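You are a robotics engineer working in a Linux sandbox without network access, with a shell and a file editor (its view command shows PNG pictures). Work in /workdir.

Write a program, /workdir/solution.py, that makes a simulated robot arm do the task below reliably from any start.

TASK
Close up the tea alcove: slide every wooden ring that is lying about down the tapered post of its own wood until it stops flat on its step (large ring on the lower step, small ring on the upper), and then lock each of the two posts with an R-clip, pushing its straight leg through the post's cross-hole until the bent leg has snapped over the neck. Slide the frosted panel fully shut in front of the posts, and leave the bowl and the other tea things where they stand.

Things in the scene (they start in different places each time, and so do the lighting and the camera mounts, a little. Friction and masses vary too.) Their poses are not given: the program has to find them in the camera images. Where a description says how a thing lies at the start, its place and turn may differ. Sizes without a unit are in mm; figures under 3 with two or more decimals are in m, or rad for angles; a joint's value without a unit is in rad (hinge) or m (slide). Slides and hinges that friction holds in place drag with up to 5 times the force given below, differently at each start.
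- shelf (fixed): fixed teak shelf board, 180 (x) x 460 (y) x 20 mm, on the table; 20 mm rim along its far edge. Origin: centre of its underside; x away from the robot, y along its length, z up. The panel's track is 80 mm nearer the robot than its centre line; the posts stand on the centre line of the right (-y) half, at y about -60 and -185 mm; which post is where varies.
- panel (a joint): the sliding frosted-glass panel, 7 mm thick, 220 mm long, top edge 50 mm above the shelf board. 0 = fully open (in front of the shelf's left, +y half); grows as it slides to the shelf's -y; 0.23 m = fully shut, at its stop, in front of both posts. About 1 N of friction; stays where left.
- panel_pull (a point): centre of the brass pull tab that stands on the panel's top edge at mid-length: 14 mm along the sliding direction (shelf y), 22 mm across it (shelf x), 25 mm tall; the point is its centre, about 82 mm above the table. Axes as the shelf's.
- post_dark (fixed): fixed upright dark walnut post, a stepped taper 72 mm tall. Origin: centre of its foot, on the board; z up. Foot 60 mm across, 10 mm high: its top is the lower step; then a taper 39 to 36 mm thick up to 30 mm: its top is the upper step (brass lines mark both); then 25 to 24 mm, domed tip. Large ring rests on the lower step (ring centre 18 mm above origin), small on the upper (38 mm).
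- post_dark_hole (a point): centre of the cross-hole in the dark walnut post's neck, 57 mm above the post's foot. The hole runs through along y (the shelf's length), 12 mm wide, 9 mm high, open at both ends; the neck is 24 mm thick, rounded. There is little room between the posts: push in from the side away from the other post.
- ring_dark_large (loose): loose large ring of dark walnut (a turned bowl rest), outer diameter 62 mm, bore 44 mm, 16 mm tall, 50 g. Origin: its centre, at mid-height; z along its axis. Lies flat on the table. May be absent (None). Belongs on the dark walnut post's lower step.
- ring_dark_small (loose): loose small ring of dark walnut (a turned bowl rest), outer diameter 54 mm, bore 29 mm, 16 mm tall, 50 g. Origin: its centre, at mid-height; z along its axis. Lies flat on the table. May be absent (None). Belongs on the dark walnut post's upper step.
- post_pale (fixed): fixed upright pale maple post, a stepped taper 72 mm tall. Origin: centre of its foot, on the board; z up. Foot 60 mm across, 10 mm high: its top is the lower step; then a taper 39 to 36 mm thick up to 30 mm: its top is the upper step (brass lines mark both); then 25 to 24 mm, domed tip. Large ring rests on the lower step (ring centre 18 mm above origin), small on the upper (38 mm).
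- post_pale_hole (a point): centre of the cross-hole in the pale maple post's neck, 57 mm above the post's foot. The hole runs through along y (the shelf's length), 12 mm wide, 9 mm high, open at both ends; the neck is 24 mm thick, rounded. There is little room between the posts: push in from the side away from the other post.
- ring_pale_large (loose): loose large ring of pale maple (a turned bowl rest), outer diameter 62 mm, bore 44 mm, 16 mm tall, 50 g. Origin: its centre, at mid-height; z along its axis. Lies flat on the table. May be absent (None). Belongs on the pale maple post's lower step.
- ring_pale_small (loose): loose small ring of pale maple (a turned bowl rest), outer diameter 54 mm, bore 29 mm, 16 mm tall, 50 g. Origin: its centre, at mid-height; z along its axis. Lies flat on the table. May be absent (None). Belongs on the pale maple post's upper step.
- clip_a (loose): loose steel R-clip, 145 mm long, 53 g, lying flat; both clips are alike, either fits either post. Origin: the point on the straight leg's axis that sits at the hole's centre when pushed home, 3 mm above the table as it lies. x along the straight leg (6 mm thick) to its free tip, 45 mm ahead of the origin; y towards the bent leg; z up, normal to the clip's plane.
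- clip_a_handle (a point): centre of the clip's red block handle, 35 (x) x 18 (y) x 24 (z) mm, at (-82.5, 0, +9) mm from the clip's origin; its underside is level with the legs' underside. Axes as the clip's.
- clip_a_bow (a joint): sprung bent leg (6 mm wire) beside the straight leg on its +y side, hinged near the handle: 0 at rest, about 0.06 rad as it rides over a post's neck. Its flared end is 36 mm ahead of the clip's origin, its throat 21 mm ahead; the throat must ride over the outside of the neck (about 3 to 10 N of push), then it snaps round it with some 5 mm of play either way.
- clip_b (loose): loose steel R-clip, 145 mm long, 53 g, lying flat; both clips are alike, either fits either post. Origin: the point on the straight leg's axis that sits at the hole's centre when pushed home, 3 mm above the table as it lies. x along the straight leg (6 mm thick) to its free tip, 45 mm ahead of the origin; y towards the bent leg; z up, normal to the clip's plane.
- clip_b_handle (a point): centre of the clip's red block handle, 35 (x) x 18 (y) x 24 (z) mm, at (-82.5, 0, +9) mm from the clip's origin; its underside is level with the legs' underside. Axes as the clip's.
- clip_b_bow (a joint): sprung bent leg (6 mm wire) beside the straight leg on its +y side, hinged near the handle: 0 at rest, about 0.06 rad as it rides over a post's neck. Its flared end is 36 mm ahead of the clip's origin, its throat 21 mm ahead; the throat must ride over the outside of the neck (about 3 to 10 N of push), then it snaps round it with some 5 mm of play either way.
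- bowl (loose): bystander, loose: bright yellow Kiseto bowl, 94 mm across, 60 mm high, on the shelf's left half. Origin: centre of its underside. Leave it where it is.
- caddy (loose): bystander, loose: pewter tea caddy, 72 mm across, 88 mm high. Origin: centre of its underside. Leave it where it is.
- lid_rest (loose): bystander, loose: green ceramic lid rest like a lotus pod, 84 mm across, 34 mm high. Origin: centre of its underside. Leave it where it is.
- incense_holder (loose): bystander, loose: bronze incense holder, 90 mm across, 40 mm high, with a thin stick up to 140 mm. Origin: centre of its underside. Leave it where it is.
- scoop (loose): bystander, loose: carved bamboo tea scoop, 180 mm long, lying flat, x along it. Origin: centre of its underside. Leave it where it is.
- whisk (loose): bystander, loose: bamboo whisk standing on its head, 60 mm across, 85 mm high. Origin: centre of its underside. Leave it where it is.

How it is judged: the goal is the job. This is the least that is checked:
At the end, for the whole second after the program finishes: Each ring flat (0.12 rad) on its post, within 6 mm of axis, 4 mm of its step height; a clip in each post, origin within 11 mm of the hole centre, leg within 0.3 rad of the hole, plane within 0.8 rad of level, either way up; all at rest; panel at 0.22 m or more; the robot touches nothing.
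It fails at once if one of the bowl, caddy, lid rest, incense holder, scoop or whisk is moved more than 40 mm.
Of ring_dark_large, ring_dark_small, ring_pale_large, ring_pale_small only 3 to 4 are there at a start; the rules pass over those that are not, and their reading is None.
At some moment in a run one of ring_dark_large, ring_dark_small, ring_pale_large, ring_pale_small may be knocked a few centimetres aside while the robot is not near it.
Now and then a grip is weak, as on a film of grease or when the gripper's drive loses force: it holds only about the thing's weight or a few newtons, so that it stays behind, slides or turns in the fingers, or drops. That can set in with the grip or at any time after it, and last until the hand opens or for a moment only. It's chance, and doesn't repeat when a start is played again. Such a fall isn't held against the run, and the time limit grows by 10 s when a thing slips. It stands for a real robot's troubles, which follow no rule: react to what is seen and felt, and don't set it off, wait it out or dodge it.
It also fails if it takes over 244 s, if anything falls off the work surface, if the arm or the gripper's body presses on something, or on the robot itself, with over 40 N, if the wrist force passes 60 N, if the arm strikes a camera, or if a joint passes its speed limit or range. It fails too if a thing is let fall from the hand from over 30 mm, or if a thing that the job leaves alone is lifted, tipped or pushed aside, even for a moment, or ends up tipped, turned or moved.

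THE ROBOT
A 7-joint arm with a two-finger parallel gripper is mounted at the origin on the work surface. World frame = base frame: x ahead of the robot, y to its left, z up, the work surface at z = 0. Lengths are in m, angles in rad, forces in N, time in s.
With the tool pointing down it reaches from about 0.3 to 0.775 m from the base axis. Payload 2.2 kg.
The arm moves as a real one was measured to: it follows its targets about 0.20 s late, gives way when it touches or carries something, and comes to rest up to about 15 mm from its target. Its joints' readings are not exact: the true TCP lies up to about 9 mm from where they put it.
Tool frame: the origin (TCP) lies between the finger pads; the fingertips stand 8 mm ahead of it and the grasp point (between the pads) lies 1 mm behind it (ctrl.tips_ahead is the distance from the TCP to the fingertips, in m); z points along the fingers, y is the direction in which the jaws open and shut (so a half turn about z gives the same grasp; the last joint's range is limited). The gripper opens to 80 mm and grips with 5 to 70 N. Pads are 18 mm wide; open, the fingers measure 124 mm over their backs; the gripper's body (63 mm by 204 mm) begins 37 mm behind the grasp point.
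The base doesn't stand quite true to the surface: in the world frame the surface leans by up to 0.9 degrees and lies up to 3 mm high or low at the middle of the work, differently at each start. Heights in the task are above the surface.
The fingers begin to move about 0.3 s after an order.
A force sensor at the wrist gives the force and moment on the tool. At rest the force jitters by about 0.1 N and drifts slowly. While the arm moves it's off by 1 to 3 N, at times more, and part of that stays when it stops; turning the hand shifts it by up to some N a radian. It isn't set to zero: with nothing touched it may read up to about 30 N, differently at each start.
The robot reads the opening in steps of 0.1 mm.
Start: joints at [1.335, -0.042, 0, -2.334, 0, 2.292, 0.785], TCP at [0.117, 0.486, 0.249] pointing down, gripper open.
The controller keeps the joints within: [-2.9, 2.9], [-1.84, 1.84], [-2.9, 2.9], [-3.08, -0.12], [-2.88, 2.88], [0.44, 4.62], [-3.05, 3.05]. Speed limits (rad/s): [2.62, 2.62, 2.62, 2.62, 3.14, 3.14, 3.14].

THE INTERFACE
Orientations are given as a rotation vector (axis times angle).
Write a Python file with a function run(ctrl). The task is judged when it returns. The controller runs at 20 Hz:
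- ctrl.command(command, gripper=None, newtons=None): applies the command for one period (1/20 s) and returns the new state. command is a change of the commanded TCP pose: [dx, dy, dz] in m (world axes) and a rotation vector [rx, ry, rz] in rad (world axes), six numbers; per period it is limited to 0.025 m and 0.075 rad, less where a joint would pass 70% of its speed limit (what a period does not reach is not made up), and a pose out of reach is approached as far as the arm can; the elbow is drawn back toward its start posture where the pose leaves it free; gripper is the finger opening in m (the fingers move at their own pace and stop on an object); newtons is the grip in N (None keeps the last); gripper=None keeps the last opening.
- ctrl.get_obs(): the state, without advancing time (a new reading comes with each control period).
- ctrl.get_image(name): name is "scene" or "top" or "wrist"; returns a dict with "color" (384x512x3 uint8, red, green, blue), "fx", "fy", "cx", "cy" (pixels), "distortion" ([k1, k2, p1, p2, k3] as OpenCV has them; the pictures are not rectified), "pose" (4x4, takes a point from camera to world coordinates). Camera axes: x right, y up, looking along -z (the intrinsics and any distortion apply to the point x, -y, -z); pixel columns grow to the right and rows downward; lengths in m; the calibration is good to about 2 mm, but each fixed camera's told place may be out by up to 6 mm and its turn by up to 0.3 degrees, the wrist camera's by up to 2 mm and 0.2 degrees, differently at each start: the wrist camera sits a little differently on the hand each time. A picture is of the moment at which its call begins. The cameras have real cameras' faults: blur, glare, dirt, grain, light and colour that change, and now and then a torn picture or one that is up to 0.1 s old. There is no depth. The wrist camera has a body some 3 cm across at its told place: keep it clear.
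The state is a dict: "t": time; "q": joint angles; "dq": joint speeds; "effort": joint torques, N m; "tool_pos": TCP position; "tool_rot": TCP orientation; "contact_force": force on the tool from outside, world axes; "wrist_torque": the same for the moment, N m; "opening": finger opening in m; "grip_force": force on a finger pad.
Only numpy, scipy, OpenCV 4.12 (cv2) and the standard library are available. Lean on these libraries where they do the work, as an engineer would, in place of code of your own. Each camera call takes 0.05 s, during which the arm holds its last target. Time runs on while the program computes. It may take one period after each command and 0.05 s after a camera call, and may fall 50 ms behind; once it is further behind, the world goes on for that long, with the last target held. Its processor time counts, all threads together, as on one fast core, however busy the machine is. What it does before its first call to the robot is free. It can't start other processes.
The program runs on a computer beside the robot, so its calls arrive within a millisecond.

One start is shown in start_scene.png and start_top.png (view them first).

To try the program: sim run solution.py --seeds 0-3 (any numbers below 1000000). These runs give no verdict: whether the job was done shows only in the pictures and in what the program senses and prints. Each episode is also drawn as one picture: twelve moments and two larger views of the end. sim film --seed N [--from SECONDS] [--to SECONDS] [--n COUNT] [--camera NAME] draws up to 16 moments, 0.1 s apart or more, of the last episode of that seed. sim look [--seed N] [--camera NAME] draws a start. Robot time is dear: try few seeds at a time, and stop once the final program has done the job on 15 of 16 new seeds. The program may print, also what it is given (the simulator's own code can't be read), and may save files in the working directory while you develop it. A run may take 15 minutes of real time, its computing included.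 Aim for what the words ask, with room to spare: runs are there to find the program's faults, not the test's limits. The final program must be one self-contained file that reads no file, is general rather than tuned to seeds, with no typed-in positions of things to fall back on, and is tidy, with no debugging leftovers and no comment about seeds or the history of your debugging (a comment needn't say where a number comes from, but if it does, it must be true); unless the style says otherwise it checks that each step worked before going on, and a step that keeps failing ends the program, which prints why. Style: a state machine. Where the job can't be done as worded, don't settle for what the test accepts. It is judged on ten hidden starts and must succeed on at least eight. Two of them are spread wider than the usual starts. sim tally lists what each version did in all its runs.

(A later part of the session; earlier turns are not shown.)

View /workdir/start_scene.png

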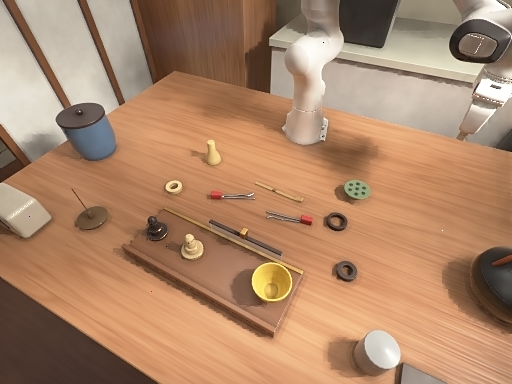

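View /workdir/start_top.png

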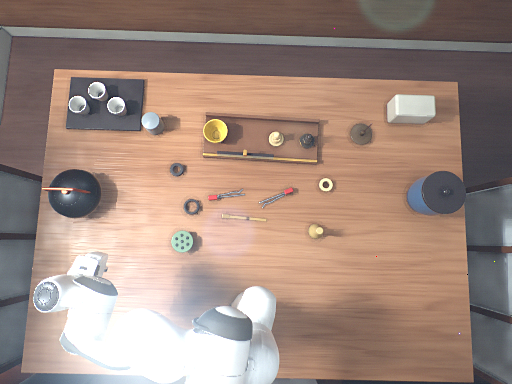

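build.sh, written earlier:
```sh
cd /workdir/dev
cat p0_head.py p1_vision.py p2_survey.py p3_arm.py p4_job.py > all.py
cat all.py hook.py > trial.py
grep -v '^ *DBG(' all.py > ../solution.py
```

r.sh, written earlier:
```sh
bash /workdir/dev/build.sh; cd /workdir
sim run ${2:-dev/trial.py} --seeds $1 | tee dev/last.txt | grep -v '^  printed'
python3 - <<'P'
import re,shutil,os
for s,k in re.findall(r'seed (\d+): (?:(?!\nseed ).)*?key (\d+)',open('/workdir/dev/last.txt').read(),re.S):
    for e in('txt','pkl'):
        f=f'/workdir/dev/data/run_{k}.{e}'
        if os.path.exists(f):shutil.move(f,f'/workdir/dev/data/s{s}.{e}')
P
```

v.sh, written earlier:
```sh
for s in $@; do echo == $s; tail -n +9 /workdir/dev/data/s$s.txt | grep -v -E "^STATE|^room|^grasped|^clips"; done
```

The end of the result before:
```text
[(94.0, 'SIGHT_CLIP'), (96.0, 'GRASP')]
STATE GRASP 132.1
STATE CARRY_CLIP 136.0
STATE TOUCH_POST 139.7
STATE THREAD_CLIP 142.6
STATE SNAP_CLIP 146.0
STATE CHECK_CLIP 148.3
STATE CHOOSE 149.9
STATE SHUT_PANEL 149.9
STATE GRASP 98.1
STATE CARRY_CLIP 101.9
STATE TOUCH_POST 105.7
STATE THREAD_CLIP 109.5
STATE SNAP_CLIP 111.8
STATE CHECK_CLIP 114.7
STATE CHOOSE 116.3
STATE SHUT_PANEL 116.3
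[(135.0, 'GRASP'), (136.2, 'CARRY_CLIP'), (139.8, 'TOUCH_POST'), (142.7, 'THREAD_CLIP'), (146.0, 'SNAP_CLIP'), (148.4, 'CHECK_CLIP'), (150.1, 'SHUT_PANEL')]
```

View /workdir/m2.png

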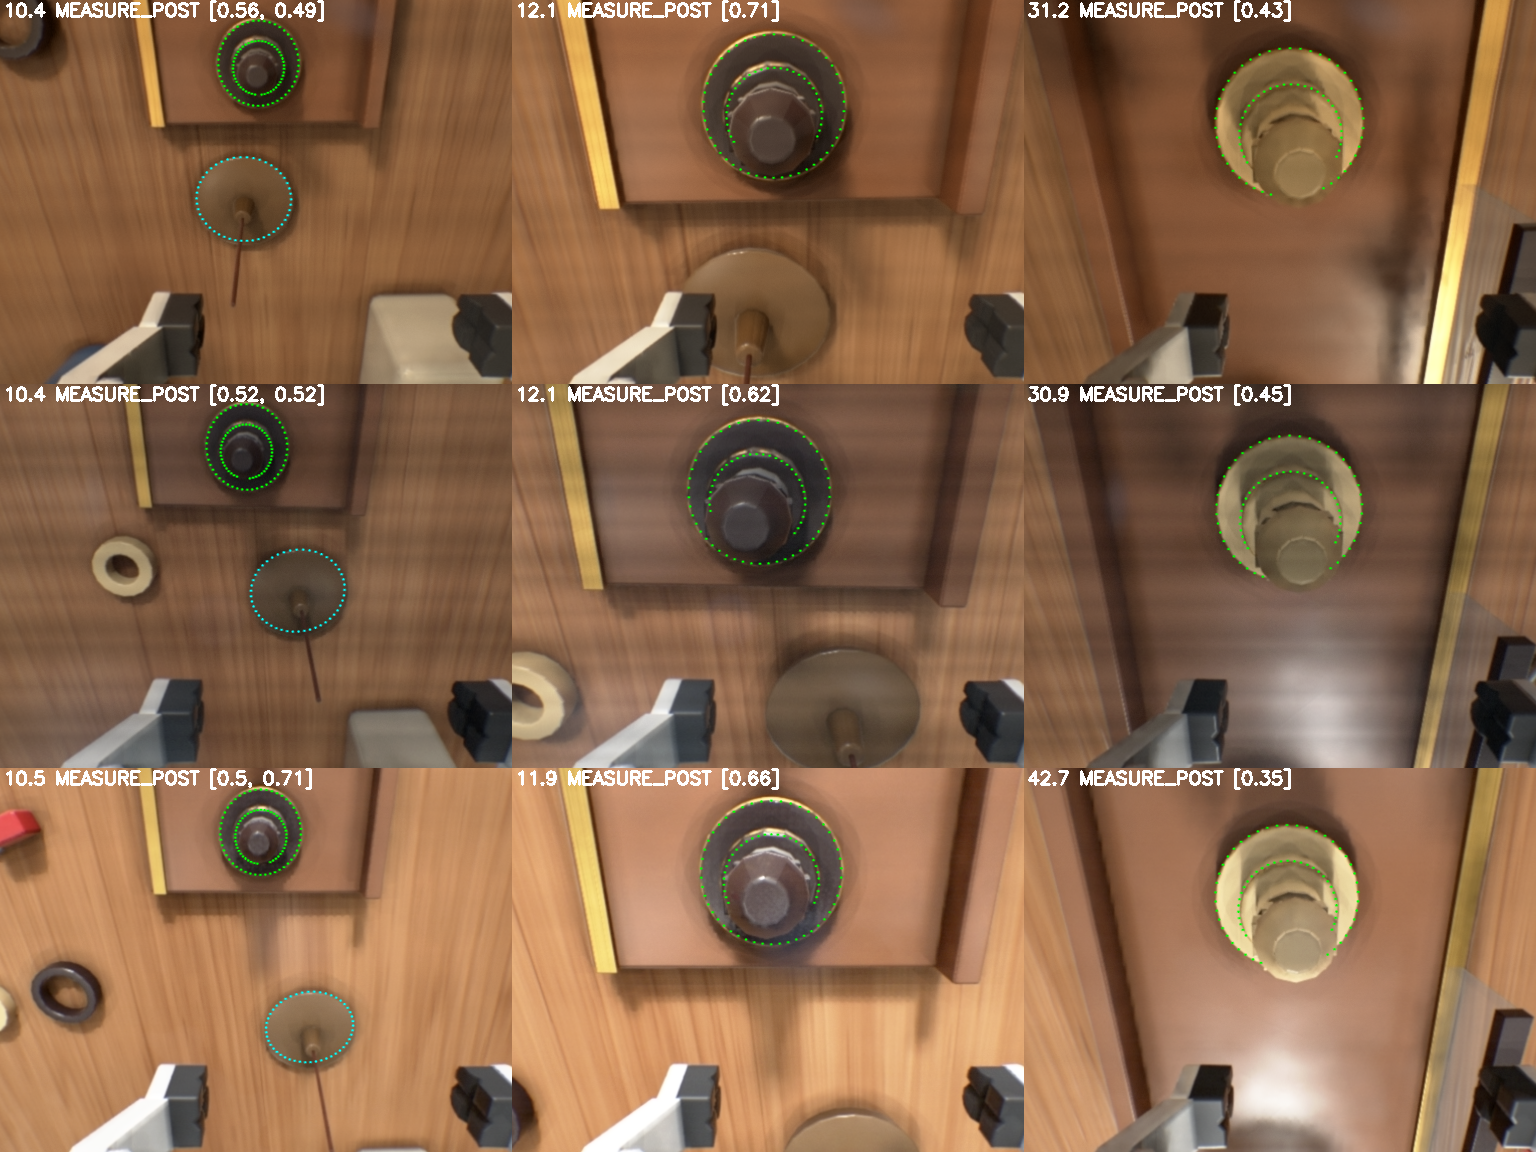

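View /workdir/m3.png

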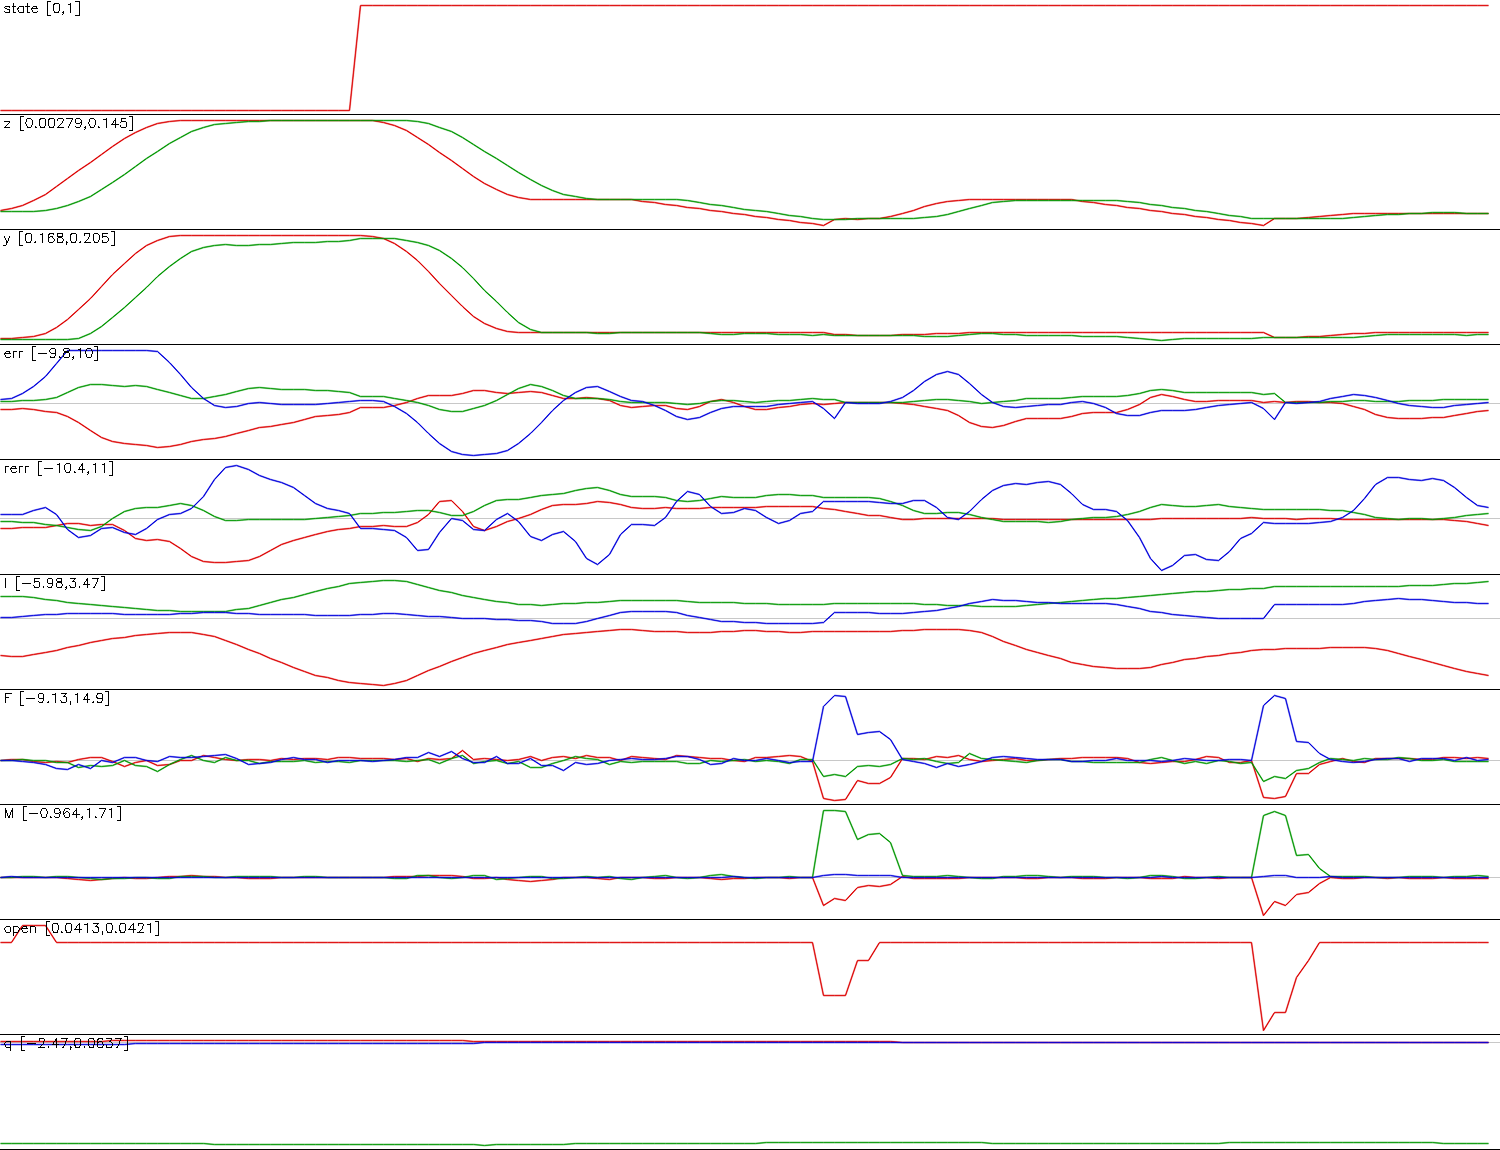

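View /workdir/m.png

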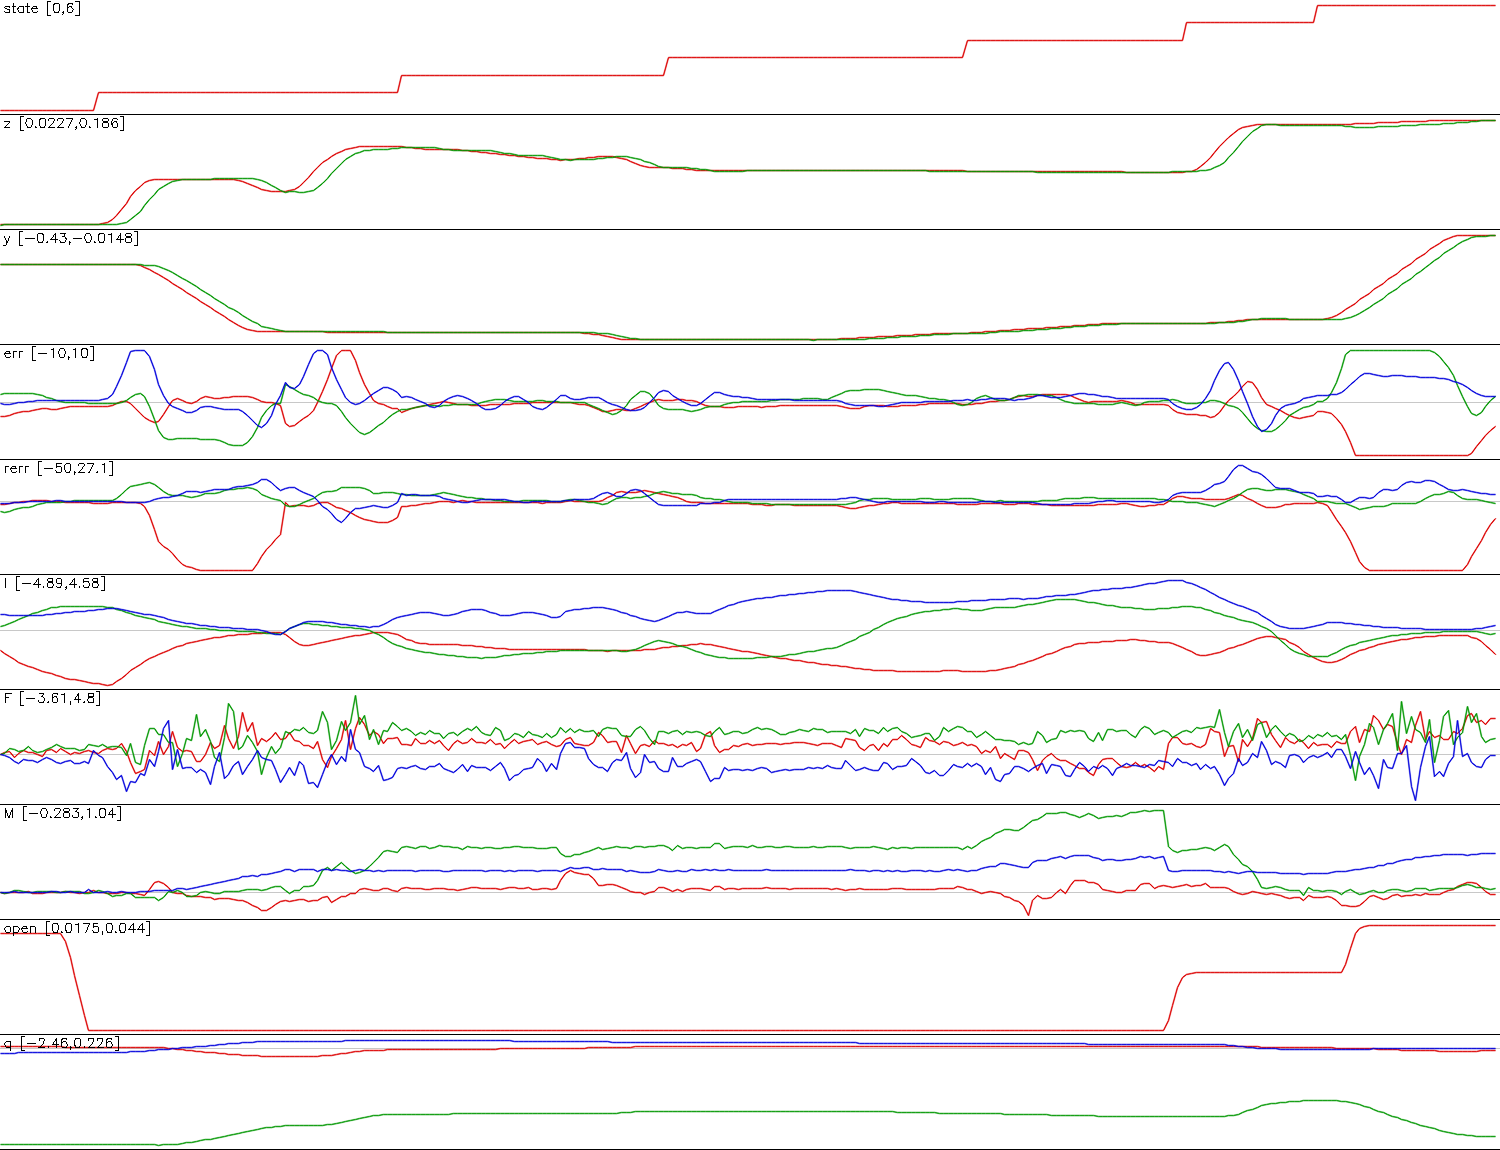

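```bash
cd /workdir; sim film --seed 17 --from 104 --to 117 --n 12 --camera scene; ls -t pics | head -2
```

View /workdir/pics/film_49_17.png

```text
picture: /workdir/pics/part_0_17.png
part_0_17.png
film_49_20.png
```

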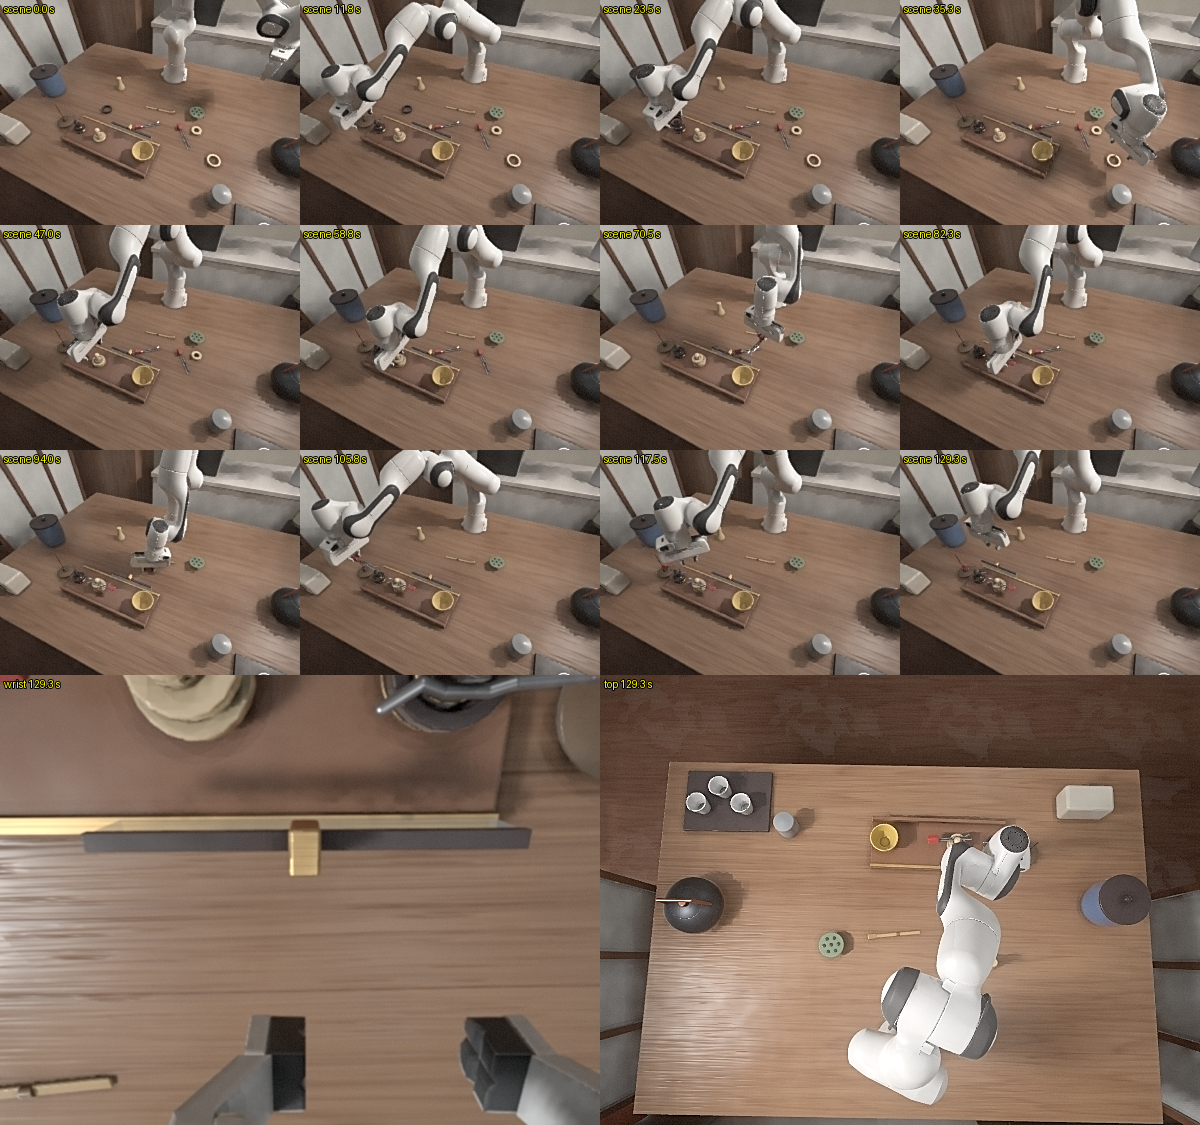

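View /workdir/pics/part_0_17.png

```bash
cd /workdir/dev; wc -l p*.py; cat p0_head.py p1_vision.py
```

```bash
cd /workdir/dev; cat p2_survey.py
```

```bash
cd /workdir/dev; cat p3_arm.py; cat build.sh r.sh v.sh hook.py ed.py
```

```bash
cd /workdir/dev; head -c 28000 p4_job.py
```

```bash
cd /workdir/dev; tail -c +28001 p4_job.py
```

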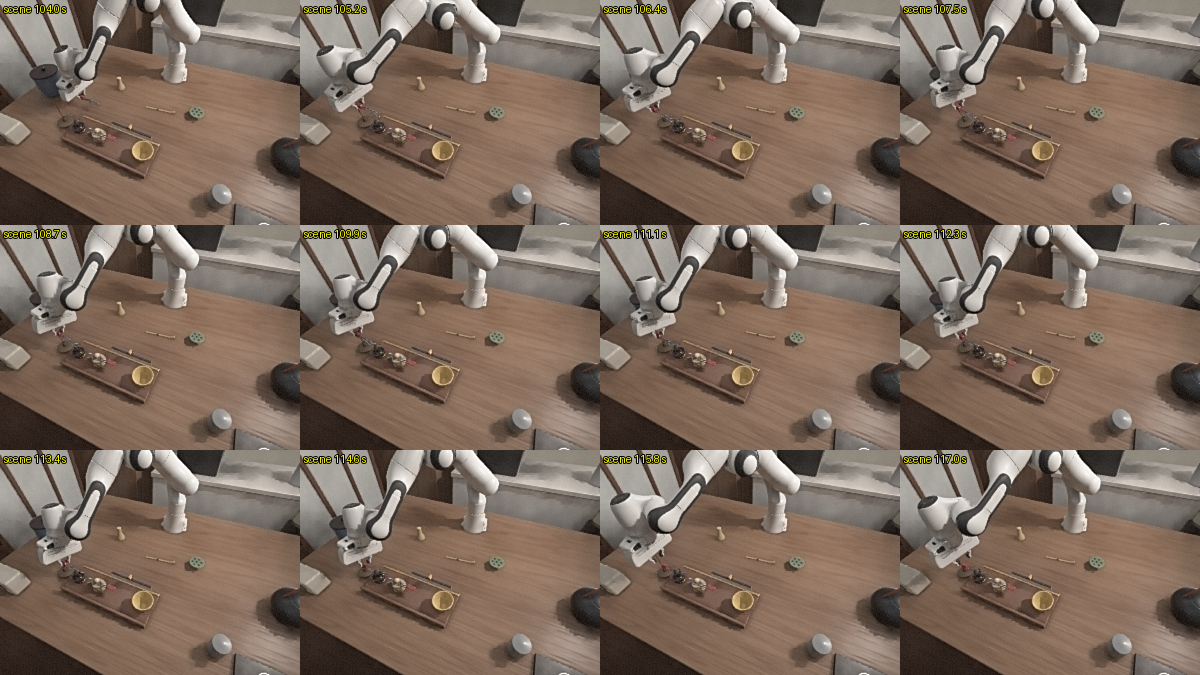

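```text
  126 p0_head.py
  284 p1_vision.py
  287 p2_survey.py
  204 p3_arm.py
  668 p4_job.py
   37 plant.py
   37 probe.py
   49 probe2.py
    8 probe3.py
   95 probe4.py
  101 probe5.py
 1896 total
"""Close up the tea alcove: rings on their posts, an R-clip through each post, panel shut.

The job is a state machine (class Job).  It stands on three parts: Arm follows paths and
feels for contact, View and the shape classes find things in pictures, and Obstacles tells
how much room the hand has.  Lengths are in m, angles in rad, forces in N.
"""
from collections import Counter, deque
from dataclasses import dataclass
from enum import Enum, auto
from functools import cached_property
from itertools import permutations, product

import cv2
import numpy as np
from scipy import ndimage
from scipy.optimize import least_squares, linear_sum_assignment
from scipy.spatial.transform import Rotation

cv2.setNumThreads(1)

# Sizes from the task description.  Post heights count from the post's foot.
BOARD_TOP = .020
TRACK_X = -.080
POSTS_MIDDLE_Y = -.1225
POST_SPACING = .125
POST_TOP = .072
HOLE_HEIGHT = .057
PULL_OPEN_Y = .115
PULL_TOP = .0945
PANEL_TRAVEL = .230
RING_HEIGHT = .016
RING_RADII = {"large": (.022, .031), "small": (.0145, .027)}
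RING_STEP = {"large": .010, "small": .030}
LEG_RADIUS = .003
LEG_TIP = .045
HANDLE_CENTRE = np.array([-.0825, 0, .009])
HANDLE_SIZE = np.array([.035, .018, .024])
STICK_TOP = .140
ROUND_THINGS = {"lid rest": (.042, .034, .040), "caddy": (.036, .088, .095),        # radius, its height, top
                "incense holder": (.045, .005, .025), "whisk": (.030, .022, .095)}
TIPS_AHEAD = .008
BODY_BEHIND = .038
CAMERA_SPOT = np.array([.075, .024, .083])      # the wrist camera, in the hand's frame

RING_SCORE = .48
CLIP_SCORE = .38

UP = np.array([0., 0., 1.])


class StepFailed(Exception):
    """A step did not work; resume names the state to carry on from, if that is another one."""

    def __init__(self, reason, resume=None):
        super().__init__(reason)
        self.resume = resume


class GripLost(StepFailed):
    """The fingers have closed past the thing they held."""


# ------------------------------------------------------------------ poses
# A pose is (x, y, z, yaw, pitch, roll).  The hand's frame is the tool frame turned over,
# so that its z is up and all three angles are zero with the fingers pointing down.

def pose_of(position, yaw=0., pitch=0., roll=0.):
    return np.array([*position, yaw, pitch, roll], float)


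def turn(pose):
    return Rotation.from_euler("ZYX", pose[..., 3:]).as_matrix()


def place(pose, points):
    """Points given in the frame of pose, in the frame that pose is given in."""
    return np.asarray(points) @ turn(pose).T + pose[:3]


def local(pose, points):
    return (np.asarray(points) - pose[:3]) @ turn(pose)


def compose(a, b):
    return pose_of(place(a, b[:3]), *Rotation.from_matrix(turn(a) @ turn(b)).as_euler("ZYX"))


def invert(pose):
    return pose_of(local(pose, np.zeros(3)), *Rotation.from_matrix(turn(pose).T).as_euler("ZYX"))


def shifted(pose, by):
    return pose + pose_of(by)


def at_height(pose, z):
    return shifted(pose, UP * (z - pose[2]))


def wrap(angle):
    return (angle + np.pi) % (2 * np.pi) - np.pi


def unit(vectors):
    return vectors / (np.linalg.norm(vectors, axis=-1, keepdims=True) + 1e-12)


def limit(vector, size):
    return vector * min(1, size / (np.linalg.norm(vector) + 1e-12))


def apart(a, b):
    """Horizontal distance."""
    return np.hypot(a[0] - b[0], a[1] - b[1])


def line(a, b, spacing):
    a, b = np.array(a, float), np.array(b, float)
    return np.linspace(a, b, 2 + int(np.linalg.norm((b - a)[:3]) / spacing))


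def circle(count):
    angles = np.arange(count) * 2 * np.pi / count
    return np.c_[np.cos(angles), np.sin(angles), np.zeros(count)]


# ------------------------------------------------------------------ pictures

class View:
    """Three frames of one camera merged into an undistorted picture.

    Its channels are log brightness and redness (log red/green).  Redness hardly changes in
    shadow; the clip handles have more of it than the table, everything else has less.
    """
    FINGER_ROW = 280

    def __init__(self, ctrl, name, pose=None):
        shots = deque((ctrl.get_image(name) for _ in range(3)), maxlen=3)
        for _ in range(10 if pose is None else 0):             # until the camera has come to rest
            moved = abs(shots[2]["pose"] - shots[0]["pose"])
            if moved[:3, 3].max() < .0003 and moved[:3, :3].max() < .002:
                break
            shots.append(ctrl.get_image(name))
        shot = shots[0]
        a, b, c = (s["color"] for s in shots)
        median = np.maximum(np.minimum(a, b), np.minimum(np.maximum(a, b), c))      # drops a torn or stale frame
        self.name = name
        self.matrix = np.array([[shot["fx"], 0, shot["cx"]], [0, shot["fy"], shot["cy"]], [0, 0, 1]])
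        self.colour = cv2.undistort(median, self.matrix, np.array(shot["distortion"], float))
        pose = np.array(shot["pose"]) if pose is None else pose
        self.eye = pose[:3, 3]
        self.lens = self.matrix @ np.diag([1, -1, -1]) @ pose[:3, :3].T
        logs = np.log(cv2.GaussianBlur(self.colour.astype(np.float32), (0, 0), .8) + 8)
        self.channels = np.dstack([logs[..., 1], 3 * (logs[..., 0] - logs[..., 1])])
        self.slopes = np.dstack([cv2.Sobel(self.channels, -1, *d, scale=1 / 8) for d in ((1, 0), (0, 1))])
        self.grain = max(.008, 2 * np.median(np.linalg.norm(self.slopes[::4, ::4], axis=2)))
        self.valid = np.zeros(self.colour.shape[:2], np.uint8)
        self.valid[5:self.FINGER_ROW if name == "wrist" else -5, 5:-5] = 1

    def project(self, points):
        rays = (points - self.eye) @ self.lens.T
        return rays[..., :2] / np.maximum(rays[..., 2:], 1e-3)

    def sample(self, image, pixels):
        rows = pixels.reshape(-1, pixels.shape[-2], 2).astype(np.float32)
        return cv2.remap(image, rows, None, cv2.INTER_LINEAR).reshape(pixels.shape[:-1] + image.shape[2:])

    def hide(self, points):
        """Disregard the part of the picture that these points span."""
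        cv2.fillConvexPoly(self.valid, cv2.convexHull(self.project(points).clip(-4000, 4000).astype(np.int32)), 0)

    def on_plane(self, image, z):
        """The image drawn on the table grid as if all of it lay at height z."""
        cells = np.c_[[0, CELL, 0], [CELL, 0, 0], np.r_[GRID_ORIGIN, z] - self.eye]
        return cv2.warpPerspective(image, self.lens @ cells, GRID_SHAPE[::-1],
                                   flags=cv2.INTER_LINEAR | cv2.WARP_INVERSE_MAP)

    @cached_property
    def standout(self):
        """Brightness and redness relative to the wood round about."""
        small = cv2.resize(self.channels, None, fx=.125, fy=.125, interpolation=cv2.INTER_AREA)
        size = 19 if self.name == "wrist" else 9
        wood = cv2.resize(ndimage.median_filter(small, (size, size, 1)), self.valid.shape[::-1])
        wood = np.maximum(wood, np.median(small, (0, 1)) * [1, .65] - [.6, 0]).astype(np.float32)
        excess = self.channels - wood
        excess[..., 1] /= np.maximum(wood[..., 1], .5)
        return excess


# A shape's outline(eye) gives the edges seen from a point in the shape's own frame: points,
# tangents, outward directions, and what marks each edge on stepping outward: the weights of
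# a rise in brightness, a rise in redness, and a change in brightness either way.

CONTRAST = {"pale": (-.8, .6, 0), "dark": (.1, 1., .5), "brass line": (.7, .7, 0),
            "steel": (0, 1., 0), "red": (0, -1., 0)}


class Turned:
    """Rims (radius, z, 1 if outer or -1 if a bore), hidden in part by cones (bottom r, top r, bottom z, top z)."""

    def __init__(self, contrast, rims, solids=()):
        radial = circle(48)
        self.points = np.vstack([radial * r + UP * z for r, z, _ in rims])
        self.outward = np.vstack([radial * side for _, _, side in rims])
        self.solids, self.contrast = solids, CONTRAST[contrast]

    def outline(self, eye):
        steps = np.geomspace(.001, .08, 14)
        rays = self.points[:, None] + unit(eye - self.points)[:, None] * steps[:, None]
        r, z = np.hypot(rays[..., 0], rays[..., 1]), rays[..., 2]
        seen = np.ones(len(r), bool)
        for bottom, top, z0, z1 in self.solids:
            seen &= ~((z > z0) & (z < z1) & (r < bottom + (top - bottom) * (z - z0) / (z1 - z0))).any(1)
        outward = self.outward[seen]
        return self.points[seen], np.cross(UP, outward), outward, np.tile(self.contrast, (len(outward), 1))


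POST_SOLIDS = [(.0195, .017, .010, .030), (.0125, .012, .030, .0615), (.012, .005, .0615, POST_TOP)]


def ring_shape(wood, size):
    """The two rims of a ring's top face, which stands out best.  Origin: the centre of its underside."""
    bore, outer = RING_RADII[size]
    return Turned(wood, [(outer, RING_HEIGHT - .0005, 1), (bore, RING_HEIGHT - .0005, -1)])


def post_shape(wood):
    """On the dark post the clearest edges are the inner sides of the brass lines."""
    if wood == "dark":
        return Turned("brass line", [(.0293, .010, 1), (.0173, .030, 1)], POST_SOLIDS)
    return Turned(wood, [(.030, .010, 1), (.018, .030, 1)], POST_SOLIDS)


def box_outline(centre, size, eye, contrast):
    """The silhouette edges of a box."""
    edges = []
    axes, half = np.eye(3), np.asarray(size) / 2
    for k, si, sj in product(range(3), (-1, 1), (-1, 1)):
        a, b = si * axes[(k + 1) % 3], sj * axes[(k + 2) % 3]
        middle = centre + (a + b) * (half - .0004)
        if (a @ (eye - middle) > 0) != (b @ (eye - middle) > 0):
            reach = axes[k] * (half - .003)
            edges += [(p, axes[k], a + b, contrast) for p in line(middle - reach, middle + reach, .003)]
    return [np.array(column) for column in zip(*edges)]


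class ClipShape:
    """Origin: the centre of the handle."""
    BOW = [(-.058, .0077), (-.020, .0104), (-.010, .0137), (.011, .0137), (.021, .009), (.036, .021)]

    def __init__(self):
        wires = [((-.056, 0), (LEG_TIP - LEG_RADIUS, 0)), *zip(self.BOW, self.BOW[1:])]
        pieces = [line((*a, 0), (*b, 0), .004) - HANDLE_CENTRE for a, b in wires]
        self.axis = np.vstack([(p[1:] + p[:-1]) / 2 for p in pieces])
        self.along = np.vstack([unit(np.diff(p, axis=0)) for p in pieces])
        self.tip = [LEG_TIP, 0, 0] - HANDLE_CENTRE
        handle = np.array(list(product(np.linspace(-.5, .5, 7), (-.5, .5), (-.5, .5)))) * HANDLE_SIZE
        self.body = np.vstack([self.axis - UP * LEG_RADIUS, handle, self.tip])

    def outline(self, eye):
        parts = [box_outline(np.zeros(3), HANDLE_SIZE, eye, CONTRAST["red"])]
        across = unit(np.cross(self.along, eye - self.axis))
        for side in (across, -across):
            points = self.axis + LEG_RADIUS * side
            inner = (side[:, 1] > 0) == (self.axis[:, 1] == 0)
            keep = ~inner | (self.axis[:, 0] > .057)           # the legs merge near the hinge
            parts.append([points[keep], self.along[keep], side[keep], [CONTRAST["steel"]] * keep.sum()])
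        ahead, left = np.eye(3)[:2]
        parts.append([[self.tip] * 3, [left] * 3, [ahead] * 3, [CONTRAST["steel"]] * 3])
        return [np.concatenate(column) for column in zip(*parts)]


CLIP = ClipShape()
HOLDER = Turned("dark", [(.045, .005, 1)])


def drawn(view, outline, poses):
    """Where an outline lies in the picture at each pose: pixels and outward unit normals."""
    points, tangents, outward, _ = outline
    turns = turn(poses).swapaxes(-1, -2)
    pixels, ahead, outside = (view.project(p @ turns + poses[..., None, :3])
                              for p in (points, points + 1e-4 * tangents, points + 1e-4 * outward))
    normals = unit(ahead - pixels)[..., ::-1] * [1, -1]
    return pixels, normals * np.sign(np.sum(normals * (outside - pixels), -1, keepdims=True))


def edge_strength(slopes, normals, contrast):
    brighter, redder = (slopes[..., k] * normals[..., 0] + slopes[..., k + 2] * normals[..., 1] for k in (0, 1))
    return brighter * contrast[..., 0] + redder * contrast[..., 1] + abs(brighter) * contrast[..., 2]


def support(view, shape, poses):
    """How well the picture's edges bear out the shape at each pose: about 0 by chance, 1 at best."""
    poses = np.atleast_2d(poses)
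    outline = shape.outline(local(poses[len(poses) // 2], view.eye))
    pixels, normals = drawn(view, outline, poses)
    slopes, seen = view.sample(view.slopes, pixels), view.sample(view.valid, pixels)
    across = edge_strength(slopes, normals, outline[3])
    along = edge_strength(slopes, normals[..., ::-1] * [1, -1], outline[3])
    votes = across * abs(across) / (across ** 2 + 3 * along ** 2 + view.grain ** 2)
    return (votes * seen).sum(1) / np.maximum(seen.sum(1), .4 * seen.shape[1])


def best_pose(view, shape, poses):
    poses = np.array(poses)
    return poses[np.argmax(support(view, shape, poses))]


def around(pose, **offsets):
    """All poses that differ from this one by the given offsets of x, y, z, yaw, pitch, roll."""
    axes = [offsets.get(name, [0.]) for name in ("x", "y", "z", "yaw", "pitch", "roll")]
    return pose + np.stack(np.meshgrid(*axes, indexing="ij"), -1).reshape(-1, 6)


def spread(half, step):
    return np.arange(-round(half / step), round(half / step) + 1) * step


def fit(view, shape, start, sigma, reaches=(5, 3, 2)):
    """Pull a shape on to the picture's edges; sigma says how far each pose value may stray.

    Blur makes things look a little fatter or thinner, so that is fitted too.  Returns the pose
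    and its support.
    """
    sigma = np.array(sigma, float)
    free = np.vstack([np.diag(sigma)[sigma > 0], np.zeros(6)])
    x = np.zeros(len(free))
    for reach in reaches:
        pose = start + x @ free
        outline = shape.outline(local(pose, view.eye))
        pixels, normals = drawn(view, outline, pose)
        steps = spread(reach + 1, .25)
        probes = pixels[:, None] + normals[:, None] * steps[:, None]
        strength = edge_strength(view.sample(view.slopes, probes), normals[:, None], outline[3][:, None])
        peaks = (strength[:, 1:-1] >= strength[:, :-2]) & (strength[:, 1:-1] > strength[:, 2:])
        merit = peaks * strength[:, 1:-1] * np.exp(-(steps[1:-1] / reach) ** 2)
        good = (merit.max(1) > view.grain / 2) & view.sample(view.valid, probes).all(1)
        if good.sum() < 12:
            return pose, 0.
        points, normals = outline[0][good], normals[good]
        edges = pixels[good] + normals * steps[1 + merit.argmax(1)][good, None]
        weights = np.sqrt(np.minimum(merit.max(1)[good] / (4 * view.grain), 1))

        def residuals(x):
            misses = np.sum((view.project(place(start + x @ free, points)) - edges) * normals, 1) + .5 * x[-1]
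            return np.r_[weights * np.arcsinh(misses / .4) * .4, x]

        x = least_squares(residuals, x, method="lm", xtol=1e-3, ftol=1e-3).x
    pose = start + x @ free
    return pose, support(view, shape, pose)[0]


# ------------------------------------------------------------------ the table as a grid

CELL = .0025
GRID_ORIGIN = np.array([.10, -.75])
GRID_SHAPE = (320, 600)
GRID_XY = GRID_ORIGIN + CELL * np.moveaxis(np.indices(GRID_SHAPE), 0, -1)
REACH = np.linalg.norm(GRID_XY, axis=2)
WORKSPACE = (REACH > .25) & (REACH < .80)


def cells_near(position, radius):
    return np.linalg.norm(GRID_XY - position[:2], axis=2) < radius


def cells_in(frame, x_range, y_range):
    x, y = np.moveaxis((GRID_XY - frame[:2]) @ turn(frame)[:2, :2], -1, 0)
    return (x > x_range[0]) & (x < x_range[1]) & (y > y_range[0]) & (y < y_range[1])


def circle_scores(view, z, radii):
    """For each radius, how strongly edges at height z run round each grid cell, and where that is known."""
    plan = view.on_plane(view.channels, z)
    known = cv2.erode(view.on_plane(view.valid, z), np.ones((3, 3), np.uint8)).astype(np.float32)
    dx, dy = (cv2.Sobel(plan, -1, *d) for d in ((0, 1), (1, 0)))
    xx, yy, xy = (p[..., 0] + p[..., 1] for p in (dx * dx, dy * dy, dx * dy))
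    scale = known / (xx + yy + 6 * np.median((xx + yy)[known > 0]) + 1e-6)
    scores = []
    for radius in radii:
        u, v = np.meshgrid(*[spread(radius + 2 * CELL, CELL)] * 2, indexing="ij")
        band = np.exp(-((np.hypot(u, v) - radius) / (.7 * CELL)) ** 2)
        band, angle = band / band.sum(), 2 * np.arctan2(v, u)
        scores.append(cv2.filter2D((xx - yy) * scale, -1, band * np.cos(angle))
                      + cv2.filter2D(2 * xy * scale, -1, band * np.sin(angle)))
    return scores, cv2.blur(known, (int(2 * max(radii) / CELL),) * 2)


def circle_map(views, z, radii):
    """Evidence of concentric circles at height z, merged over views that disagree by some mm."""
    total, weight = 0, .3
    for view in views:
        scores, known = circle_scores(view, z, radii)
        score = (np.mean(scores, 0) + np.min(scores, 0)) / 2
        slack, trust = (3, 2) if view.name == "wrist" else (7, 1)
        total = total + trust * known * cv2.blur(cv2.dilate(score, np.ones((slack, slack), np.uint8)), (3, 3))
        weight = weight + trust * known ** 2
    return total / weight


def peaks_of(score, allowed, count):
    """The highest local maxima of a grid map, as (score, xy)."""
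    score, found = score * allowed, []
    for _ in range(count):
        cell = np.unravel_index(score.argmax(), GRID_SHAPE)
        found.append((score[cell], GRID_XY[cell]))
        score[tuple(slice(max(0, i - 16), i + 17) for i in cell)] = 0
    return found
```

```text
# ------------------------------------------------------------------ finding things

@dataclass(eq=False)
class Post:
    wood: str
    pose: np.ndarray            # centre of the foot; the yaw is the way its clip goes in
    measured: bool = False
    locked: bool = False


@dataclass(eq=False)
class Ring:
    wood: str
    size: str
    pose: np.ndarray
    confirmed: bool = False     # seen from close by

    @property
    def shape(self):
        return ring_shape(self.wood, self.size)

    @property
    def width(self):
        return 2 * RING_RADII[self.size][1]

    @property
    def body(self):
        return circle(24) * self.width / 2

    def cells(self, margin):
        return cells_near(self.pose, self.width / 2 + margin)


@dataclass(eq=False)
class Clip:
    pose: np.ndarray
    shape, body, width = CLIP, CLIP.body, HANDLE_SIZE[1]

    def cells(self, margin):
        handle = cells_in(self.pose, (-.018 - margin, .018 + margin), (-.009 - margin, .009 + margin))
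        return handle | cells_in(self.pose, (.018, CLIP.tip[0] + margin), (-.003 - margin, .017 + margin))


def joint_support(views, shape, poses, slack=.009):
    """Support of each pose, averaged over the views that show it, each allowed its own small shift."""
    poses, total, weight = np.atleast_2d(poses), 0, 1e-6
    shifts = around(np.zeros(6), x=spread(slack, .003), y=spread(slack, .003))
    for view in views:
        if view.sample(view.valid, view.project(poses[:, :3])).mean() > .5:
            scores = support(view, shape, (poses[:, None] + shifts).reshape(-1, 6)).reshape(len(poses), -1)
            trust = 2 if view.name == "wrist" else 1
            total, weight = total + trust * scores.max(1), weight + trust
    return np.zeros(len(poses)) + total / weight


def mean_on_plane(views, images, z):
    """The mean of one image per view over the grid at height z, where each view shows it."""
    total, weight = 0, 1e-6
    for view, image in zip(views, images):
        known = view.on_plane(view.valid, z)
        total, weight = total + known * view.on_plane(image, z), weight + known
    return total / weight


def shelf_frame(inner, outer):
    """Centre of the shelf's underside, from where the two posts stand."""
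    yaw = np.arctan2(outer[0] - inner[0], inner[1] - outer[1])
    middle = pose_of([*(inner[:2] + outer[:2]) / 2, 0], yaw)
    return compose(middle, pose_of([0, -POSTS_MIDDLE_Y, 0]))


def find_posts(views):
    """The inner and the outer post: a dark and a pale disc, the right way apart, behind the brass track."""
    foot_z = BOARD_TOP + RING_STEP["large"]
    discs = [(score, xy, joint_support(views, post_shape("pale"), pose_of([*xy, BOARD_TOP]))[0]
              - joint_support(views, post_shape("dark"), pose_of([*xy, BOARD_TOP]))[0])
             for score, xy in peaks_of(circle_map(views, foot_z, [.030]), WORKSPACE, 9)]
    track = -mean_on_plane(views, [view.standout[..., 1] for view in views], BOARD_TOP + .005)
    pairs = []
    for (score_a, a, pale_a), (score_b, b, pale_b) in permutations(discs, 2):
        shelf = shelf_frame(a, b)
        if abs(apart(a, b) - POST_SPACING) < .02 and abs(shelf[3]) < .8:
            cells = (place(shelf, line([TRACK_X, -.22, 0], [TRACK_X, .22, 0], .01))[:, :2] - GRID_ORIGIN) / CELL
            on_track = ndimage.map_coordinates(ndimage.maximum_filter(track, 5), cells.T, order=0) > .1
            woods = ("pale", "dark") if pale_a > pale_b else ("dark", "pale")
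            pairs.append((score_a + score_b + on_track.mean(),
                          Post(woods[0], pose_of([*a, BOARD_TOP], shelf[3] - np.pi / 2)),
                          Post(woods[1], pose_of([*b, BOARD_TOP], shelf[3] + np.pi / 2))))
    if not pairs:
        raise StepFailed("the posts are not to be seen")
    return max(pairs, key=lambda pair: pair[0])[1:]


def paleness(views, size, pose):
    """From -1 to 1: how much brighter a ring's top is than the wood it lies on."""
    levels, weights = [0], [1e-6]
    for view in views:
        if view.sample(view.valid, view.project(pose[None, :3])).all():
            spot = best_pose(view, ring_shape("dark", size), around(pose, x=spread(.012, .002), y=spread(.012, .002)))
            top = place(spot, circle(24) * np.mean(RING_RADII[size]) + UP * RING_HEIGHT)
            levels.append(np.tanh(np.median(view.sample(view.standout, view.project(top))[:, 0]) / .15))
            weights.append(2 if view.name == "wrist" else 1)
    return np.average(levels, weights=weights)


def wrong_wood(wood, pale):
    """What to take off a ring's score for not looking like this wood."""
    return .4 * max(0, pale if wood == "dark" else -pale)


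def ring_candidates(views, allowed, z=0., count=6):
    """Ring-like spots on a surface at height z, each with a score for every wood and size."""
    maps = {size: circle_map(views, z + RING_HEIGHT, radii) for size, radii in RING_RADII.items()}
    for _, xy in peaks_of(np.maximum(*maps.values()), allowed, count):
        pose, near = pose_of([*xy, z]), cells_near(xy, .005)
        scores = {(wood, size): (maps[size][near].max() + joint_support(views, ring_shape(wood, size), pose)[0]) / 2
                  for wood, size in product(("dark", "pale"), RING_RADII)}
        pale = paleness(views, max(scores, key=scores.get)[1], pose)
        yield pose, {kind: score - wrong_wood(kind[0], pale) for kind, score in scores.items()}


def find_rings(views, allowed):
    poses, scores = zip(*ring_candidates(views, allowed))
    kinds = list(scores[0])
    table = np.array([[score[kind] for kind in kinds] for score in scores])
    spots, picks = linear_sum_assignment(np.maximum(table - RING_SCORE, 0), maximize=True)
    DBG('rings',[(kinds[k],round(table[s,k],2)) for s,k in zip(spots,picks)],table.round(2).tolist())
    return [Ring(*kinds[k], poses[s]) for s, k in zip(spots, picks) if table[s, k] > RING_SCORE]


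def red_map(view, z):
    """Peaks where a clip's handle is, if its centre is at height z."""
    return cv2.GaussianBlur(view.on_plane(view.standout[..., 1].clip(0, 1) * view.valid, z), (0, 0), 3)


def find_clips(views, allowed, count, z=0.):
    """The likeliest clips on a surface at height z, as (support, clip): a red handle with legs."""
    reds = [red_map(view, z + .015) for view in views]
    shown = np.sum([view.on_plane(view.valid, z) for view in views], 0)
    found = []
    for _, spot in peaks_of(np.sum(reds, 0) / (shown + .5), allowed, count + 1):
        sightings = []
        for view, red in zip(views, reds):
            strength, xy = peaks_of(red, cells_near(spot, .015), 1)[0]
            if strength > .05 and view.name != "scene":
                poses = around(pose_of([*xy, z + HANDLE_SIZE[2] / 2]), yaw=spread(np.pi, .06))
                scores = joint_support([view], CLIP, poses, slack=.003)
                sightings.append((scores.max(), Clip(poses[scores.argmax()])))
        found += sorted(sightings, key=lambda item: -item[0])[:1]
    DBG('clips',[round(f[0],2) for f in found])
    return sorted(found, key=lambda item: -item[0])[:count]


def find_pull(views, shelf):
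    """How far the panel has slid, and how clearly that is seen: the one yellow spot along its top edge."""
    slides = np.arange(-.015, PANEL_TRAVEL + .015, .002)
    spots = place(shelf, [[TRACK_X, PULL_OPEN_Y, PULL_TOP]] - slides[:, None] * [0, 1, 0])
    patch = around(np.zeros(6), x=spread(.007, .0035), y=spread(.004, .002))[:, :3]
    total, weight = 0, 1e-6
    for view in views:
        logs = np.log(view.colour.astype(np.float32) + 8)
        yellow = (logs[..., 1] - logs[..., 2] + .3 * logs[..., 1])
        middle, left, right = (view.sample(yellow, view.project(spots[:, None] + patch + [0, dy, 0])).mean(1)
                               for dy in (0, .018, -.018))
        known = view.sample(view.valid, view.project(spots)) * (2 if view.name == "wrist" else 1)
        total, weight = total + known * (middle - np.maximum(left, right)).clip(0, .4), weight + known
    contrast = ndimage.uniform_filter1d(total / weight, 5)
    return slides[contrast.argmax()], contrast.max()


def find_round_things(views, allowed):
    """Where each of the round tea things stands, by its rim and by not being the table's colour."""
    found = {}
    for name, (radius, rim_z, _) in ROUND_THINGS.items():
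        unlike = mean_on_plane(views, [(-view.standout[..., 1]).clip(0, .3) for view in views], rim_z)
        inside, about = (cv2.blur(unlike, (int(size * radius / CELL),) * 2) for size in (1.3, 4))
        score = circle_map(views, rim_z, [radius]) + 1.5 * (inside - about)
        found[name] = peaks_of(score, allowed, 1)[0][1]
        DBG(name,[(round(a,2),b) for a,b in peaks_of(score, allowed, 2)])
        allowed = allowed & ~cells_near(found[name], radius + .035)
    return found


def clutter_heights(views, known):
    """How high whatever is not table reaches in each grid cell, by overlaying the views' silhouettes."""
    masks = []
    for view in views:
        brighter, redder = np.moveaxis(cv2.GaussianBlur(view.standout, (0, 0), 1), -1, 0)
        mask = np.clip(np.max([-redder / .2, brighter / .3, -brighter / 1.2], 0) * 2 - 1, 0, 1)
        burnt = cv2.blur((view.colour[..., 0] > 250).astype(np.float32), (15, 15)) > .5
        mask[burnt] = .65
        masks.append(cv2.dilate(mask, np.ones((5, 5) if view.name == "wrist" else (3, 3), np.uint8)))
    heights, solid = np.zeros(GRID_SHAPE), ~known
    for z, top, least in ((.008, .025, 3), (.030, .050, 8), (.060, .095, 11), (.130, .200, 11)):
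        solid = (solid & (mean_on_plane(views, masks, z) > .62)).astype(np.uint8)
        solid = cv2.morphologyEx(solid, cv2.MORPH_OPEN, np.ones((least, least), np.uint8)) > 0
        heights[solid] = top
    return heights


# ------------------------------------------------------------------ room for the hand

def finger_points(opening, side, spacing=.01):
    return np.vstack([line([x, side * (opening / 2 + low), -TIPS_AHEAD],
                           [x, side * (opening / 2 + high), BODY_BEHIND], spacing)
                      for x, (low, high) in product((-.009, 0, .009), ((0, 0), (.009, .022)))])


def hand_points(opening, spacing=.01):
    """The surfaces of the hand that can meet something, in the hand's frame."""
    body = around(np.zeros(6), x=np.linspace(-.0315, .0315, 2 + int(.063 / spacing)),
                  y=np.linspace(-.102, .102, 2 + int(.204 / spacing)), z=[BODY_BEHIND])[:, :3]
    fingers = [finger_points(opening, side, spacing) for side in (-1, 1)]
    camera = CAMERA_SPOT + circle(10) * .02 - UP * .018
    return np.vstack([body, *fingers, camera, circle(24) * .045 + UP * .1])


class Obstacles:
    """A height map of the table, with the distance of any point from what stands on it."""

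    def __init__(self, heights):
        self.levels = np.unique(heights[heights > 0])
        self.fields = []
        for level in self.levels:
            solid = (heights >= level).astype(np.uint8)
            outside, inside = (cv2.distanceTransform(m, cv2.DIST_L2, 5) for m in (1 - solid, solid))
            self.fields.append((outside - inside) * CELL)
        self.fields = np.dstack(self.fields)

    def room(self, poses, points):
        """The least clearance of the points, for each pose of their frame; negative in a collision."""
        poses = np.atleast_2d(poses)
        world = points @ turn(poses).swapaxes(1, 2) + poses[:, None, :3]
        cells = np.round((world[..., :2] - GRID_ORIGIN) / CELL).astype(int).clip(0, np.array(GRID_SHAPE) - 1)
        beside = self.fields[cells[..., 0], cells[..., 1]]
        return np.maximum(beside, (world[..., 2:] - self.levels).astype(np.float32)).min((1, 2))


class Scene:
    """What is where: found in a first survey, and kept up to date by the job."""

    def __init__(self, views):
        self.inner, self.outer = self.posts = find_posts(views)
        on_shelf = self.shelf_cells(.012)
        self.rings = find_rings(views, WORKSPACE & ~on_shelf)
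        self.clips = [clip for score, clip in find_clips(views, WORKSPACE & ~on_shelf, 2) if score > CLIP_SCORE]
        if len(self.rings) < 3 or len(self.clips) < 2:
            raise StepFailed(f"only {len(self.rings)} rings and {len(self.clips)} clips are to be seen")
        known = np.any([on_shelf] + [thing.cells(.014) for thing in self.rings + self.clips], 0)
        self.seated = []                        # the wood of each ring that is on its post
        self.slide, c = find_pull(views, self.shelf)
        DBG('pull',self.slide,c)
        self.things = find_round_things(views, (REACH > .2) & (REACH < .89) & (abs(GRID_XY[..., 1]) < .62) & ~known)
        for name, xy in self.things.items():
            known |= cells_near(xy, ROUND_THINGS[name][0] + .02)
        self.bowl = peaks_of(circle_map(views, BOARD_TOP + .060, [.047]),
                             cells_in(self.shelf, (-.06, .06), (0, .23)), 1)[0][1]
        self.clutter = clutter_heights(views, known)

    @property
    def shelf(self):
        return shelf_frame(self.inner.pose, self.outer.pose)

    def shelf_cells(self, margin=0.):
        return cells_in(self.shelf, (-.09 - margin, .09 + margin), (-.23 - margin, .23 + margin))

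    def obstacles(self, without=None):
        shelf, pull = self.shelf, PULL_OPEN_Y - self.slide
        things = [(self.shelf_cells(), BOARD_TOP),
                  (cells_in(shelf, (TRACK_X - .007, TRACK_X + .007), (-.23, .23)), .025),
                  (cells_in(shelf, (.078, .09), (-.23, .23)), .040),
                  (cells_in(shelf, (TRACK_X - .005, TRACK_X + .005), (pull - .112, pull + .112)), .070),
                  (cells_in(shelf, (TRACK_X - .011, TRACK_X + .011), (pull - .010, pull + .010)), .095),
                  (cells_near(self.bowl, .05), .080), (cells_near(self.things["incense holder"], .008), STICK_TOP)]
        things += [(cells_near(self.things[name], radius + .003), top) for name, (radius, _, top) in ROUND_THINGS.items()]
        for post in self.posts:
            things += [(cells_near(post.pose, .031), .070), (cells_near(post.pose, .013), .095)]
            if post.locked:
                things.append((Clip(compose(post.pose, pose_of(HANDLE_CENTRE))).cells(.005), .095))
        things += [(thing.cells(0), .025 if thing.pose[2] < .022 else .050)
                   for thing in self.rings + self.clips if thing is not without]
        heights = self.clutter.copy()
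        for cells, top in things:
            heights[cells] = np.maximum(heights[cells], top)
        return Obstacles(heights)
```

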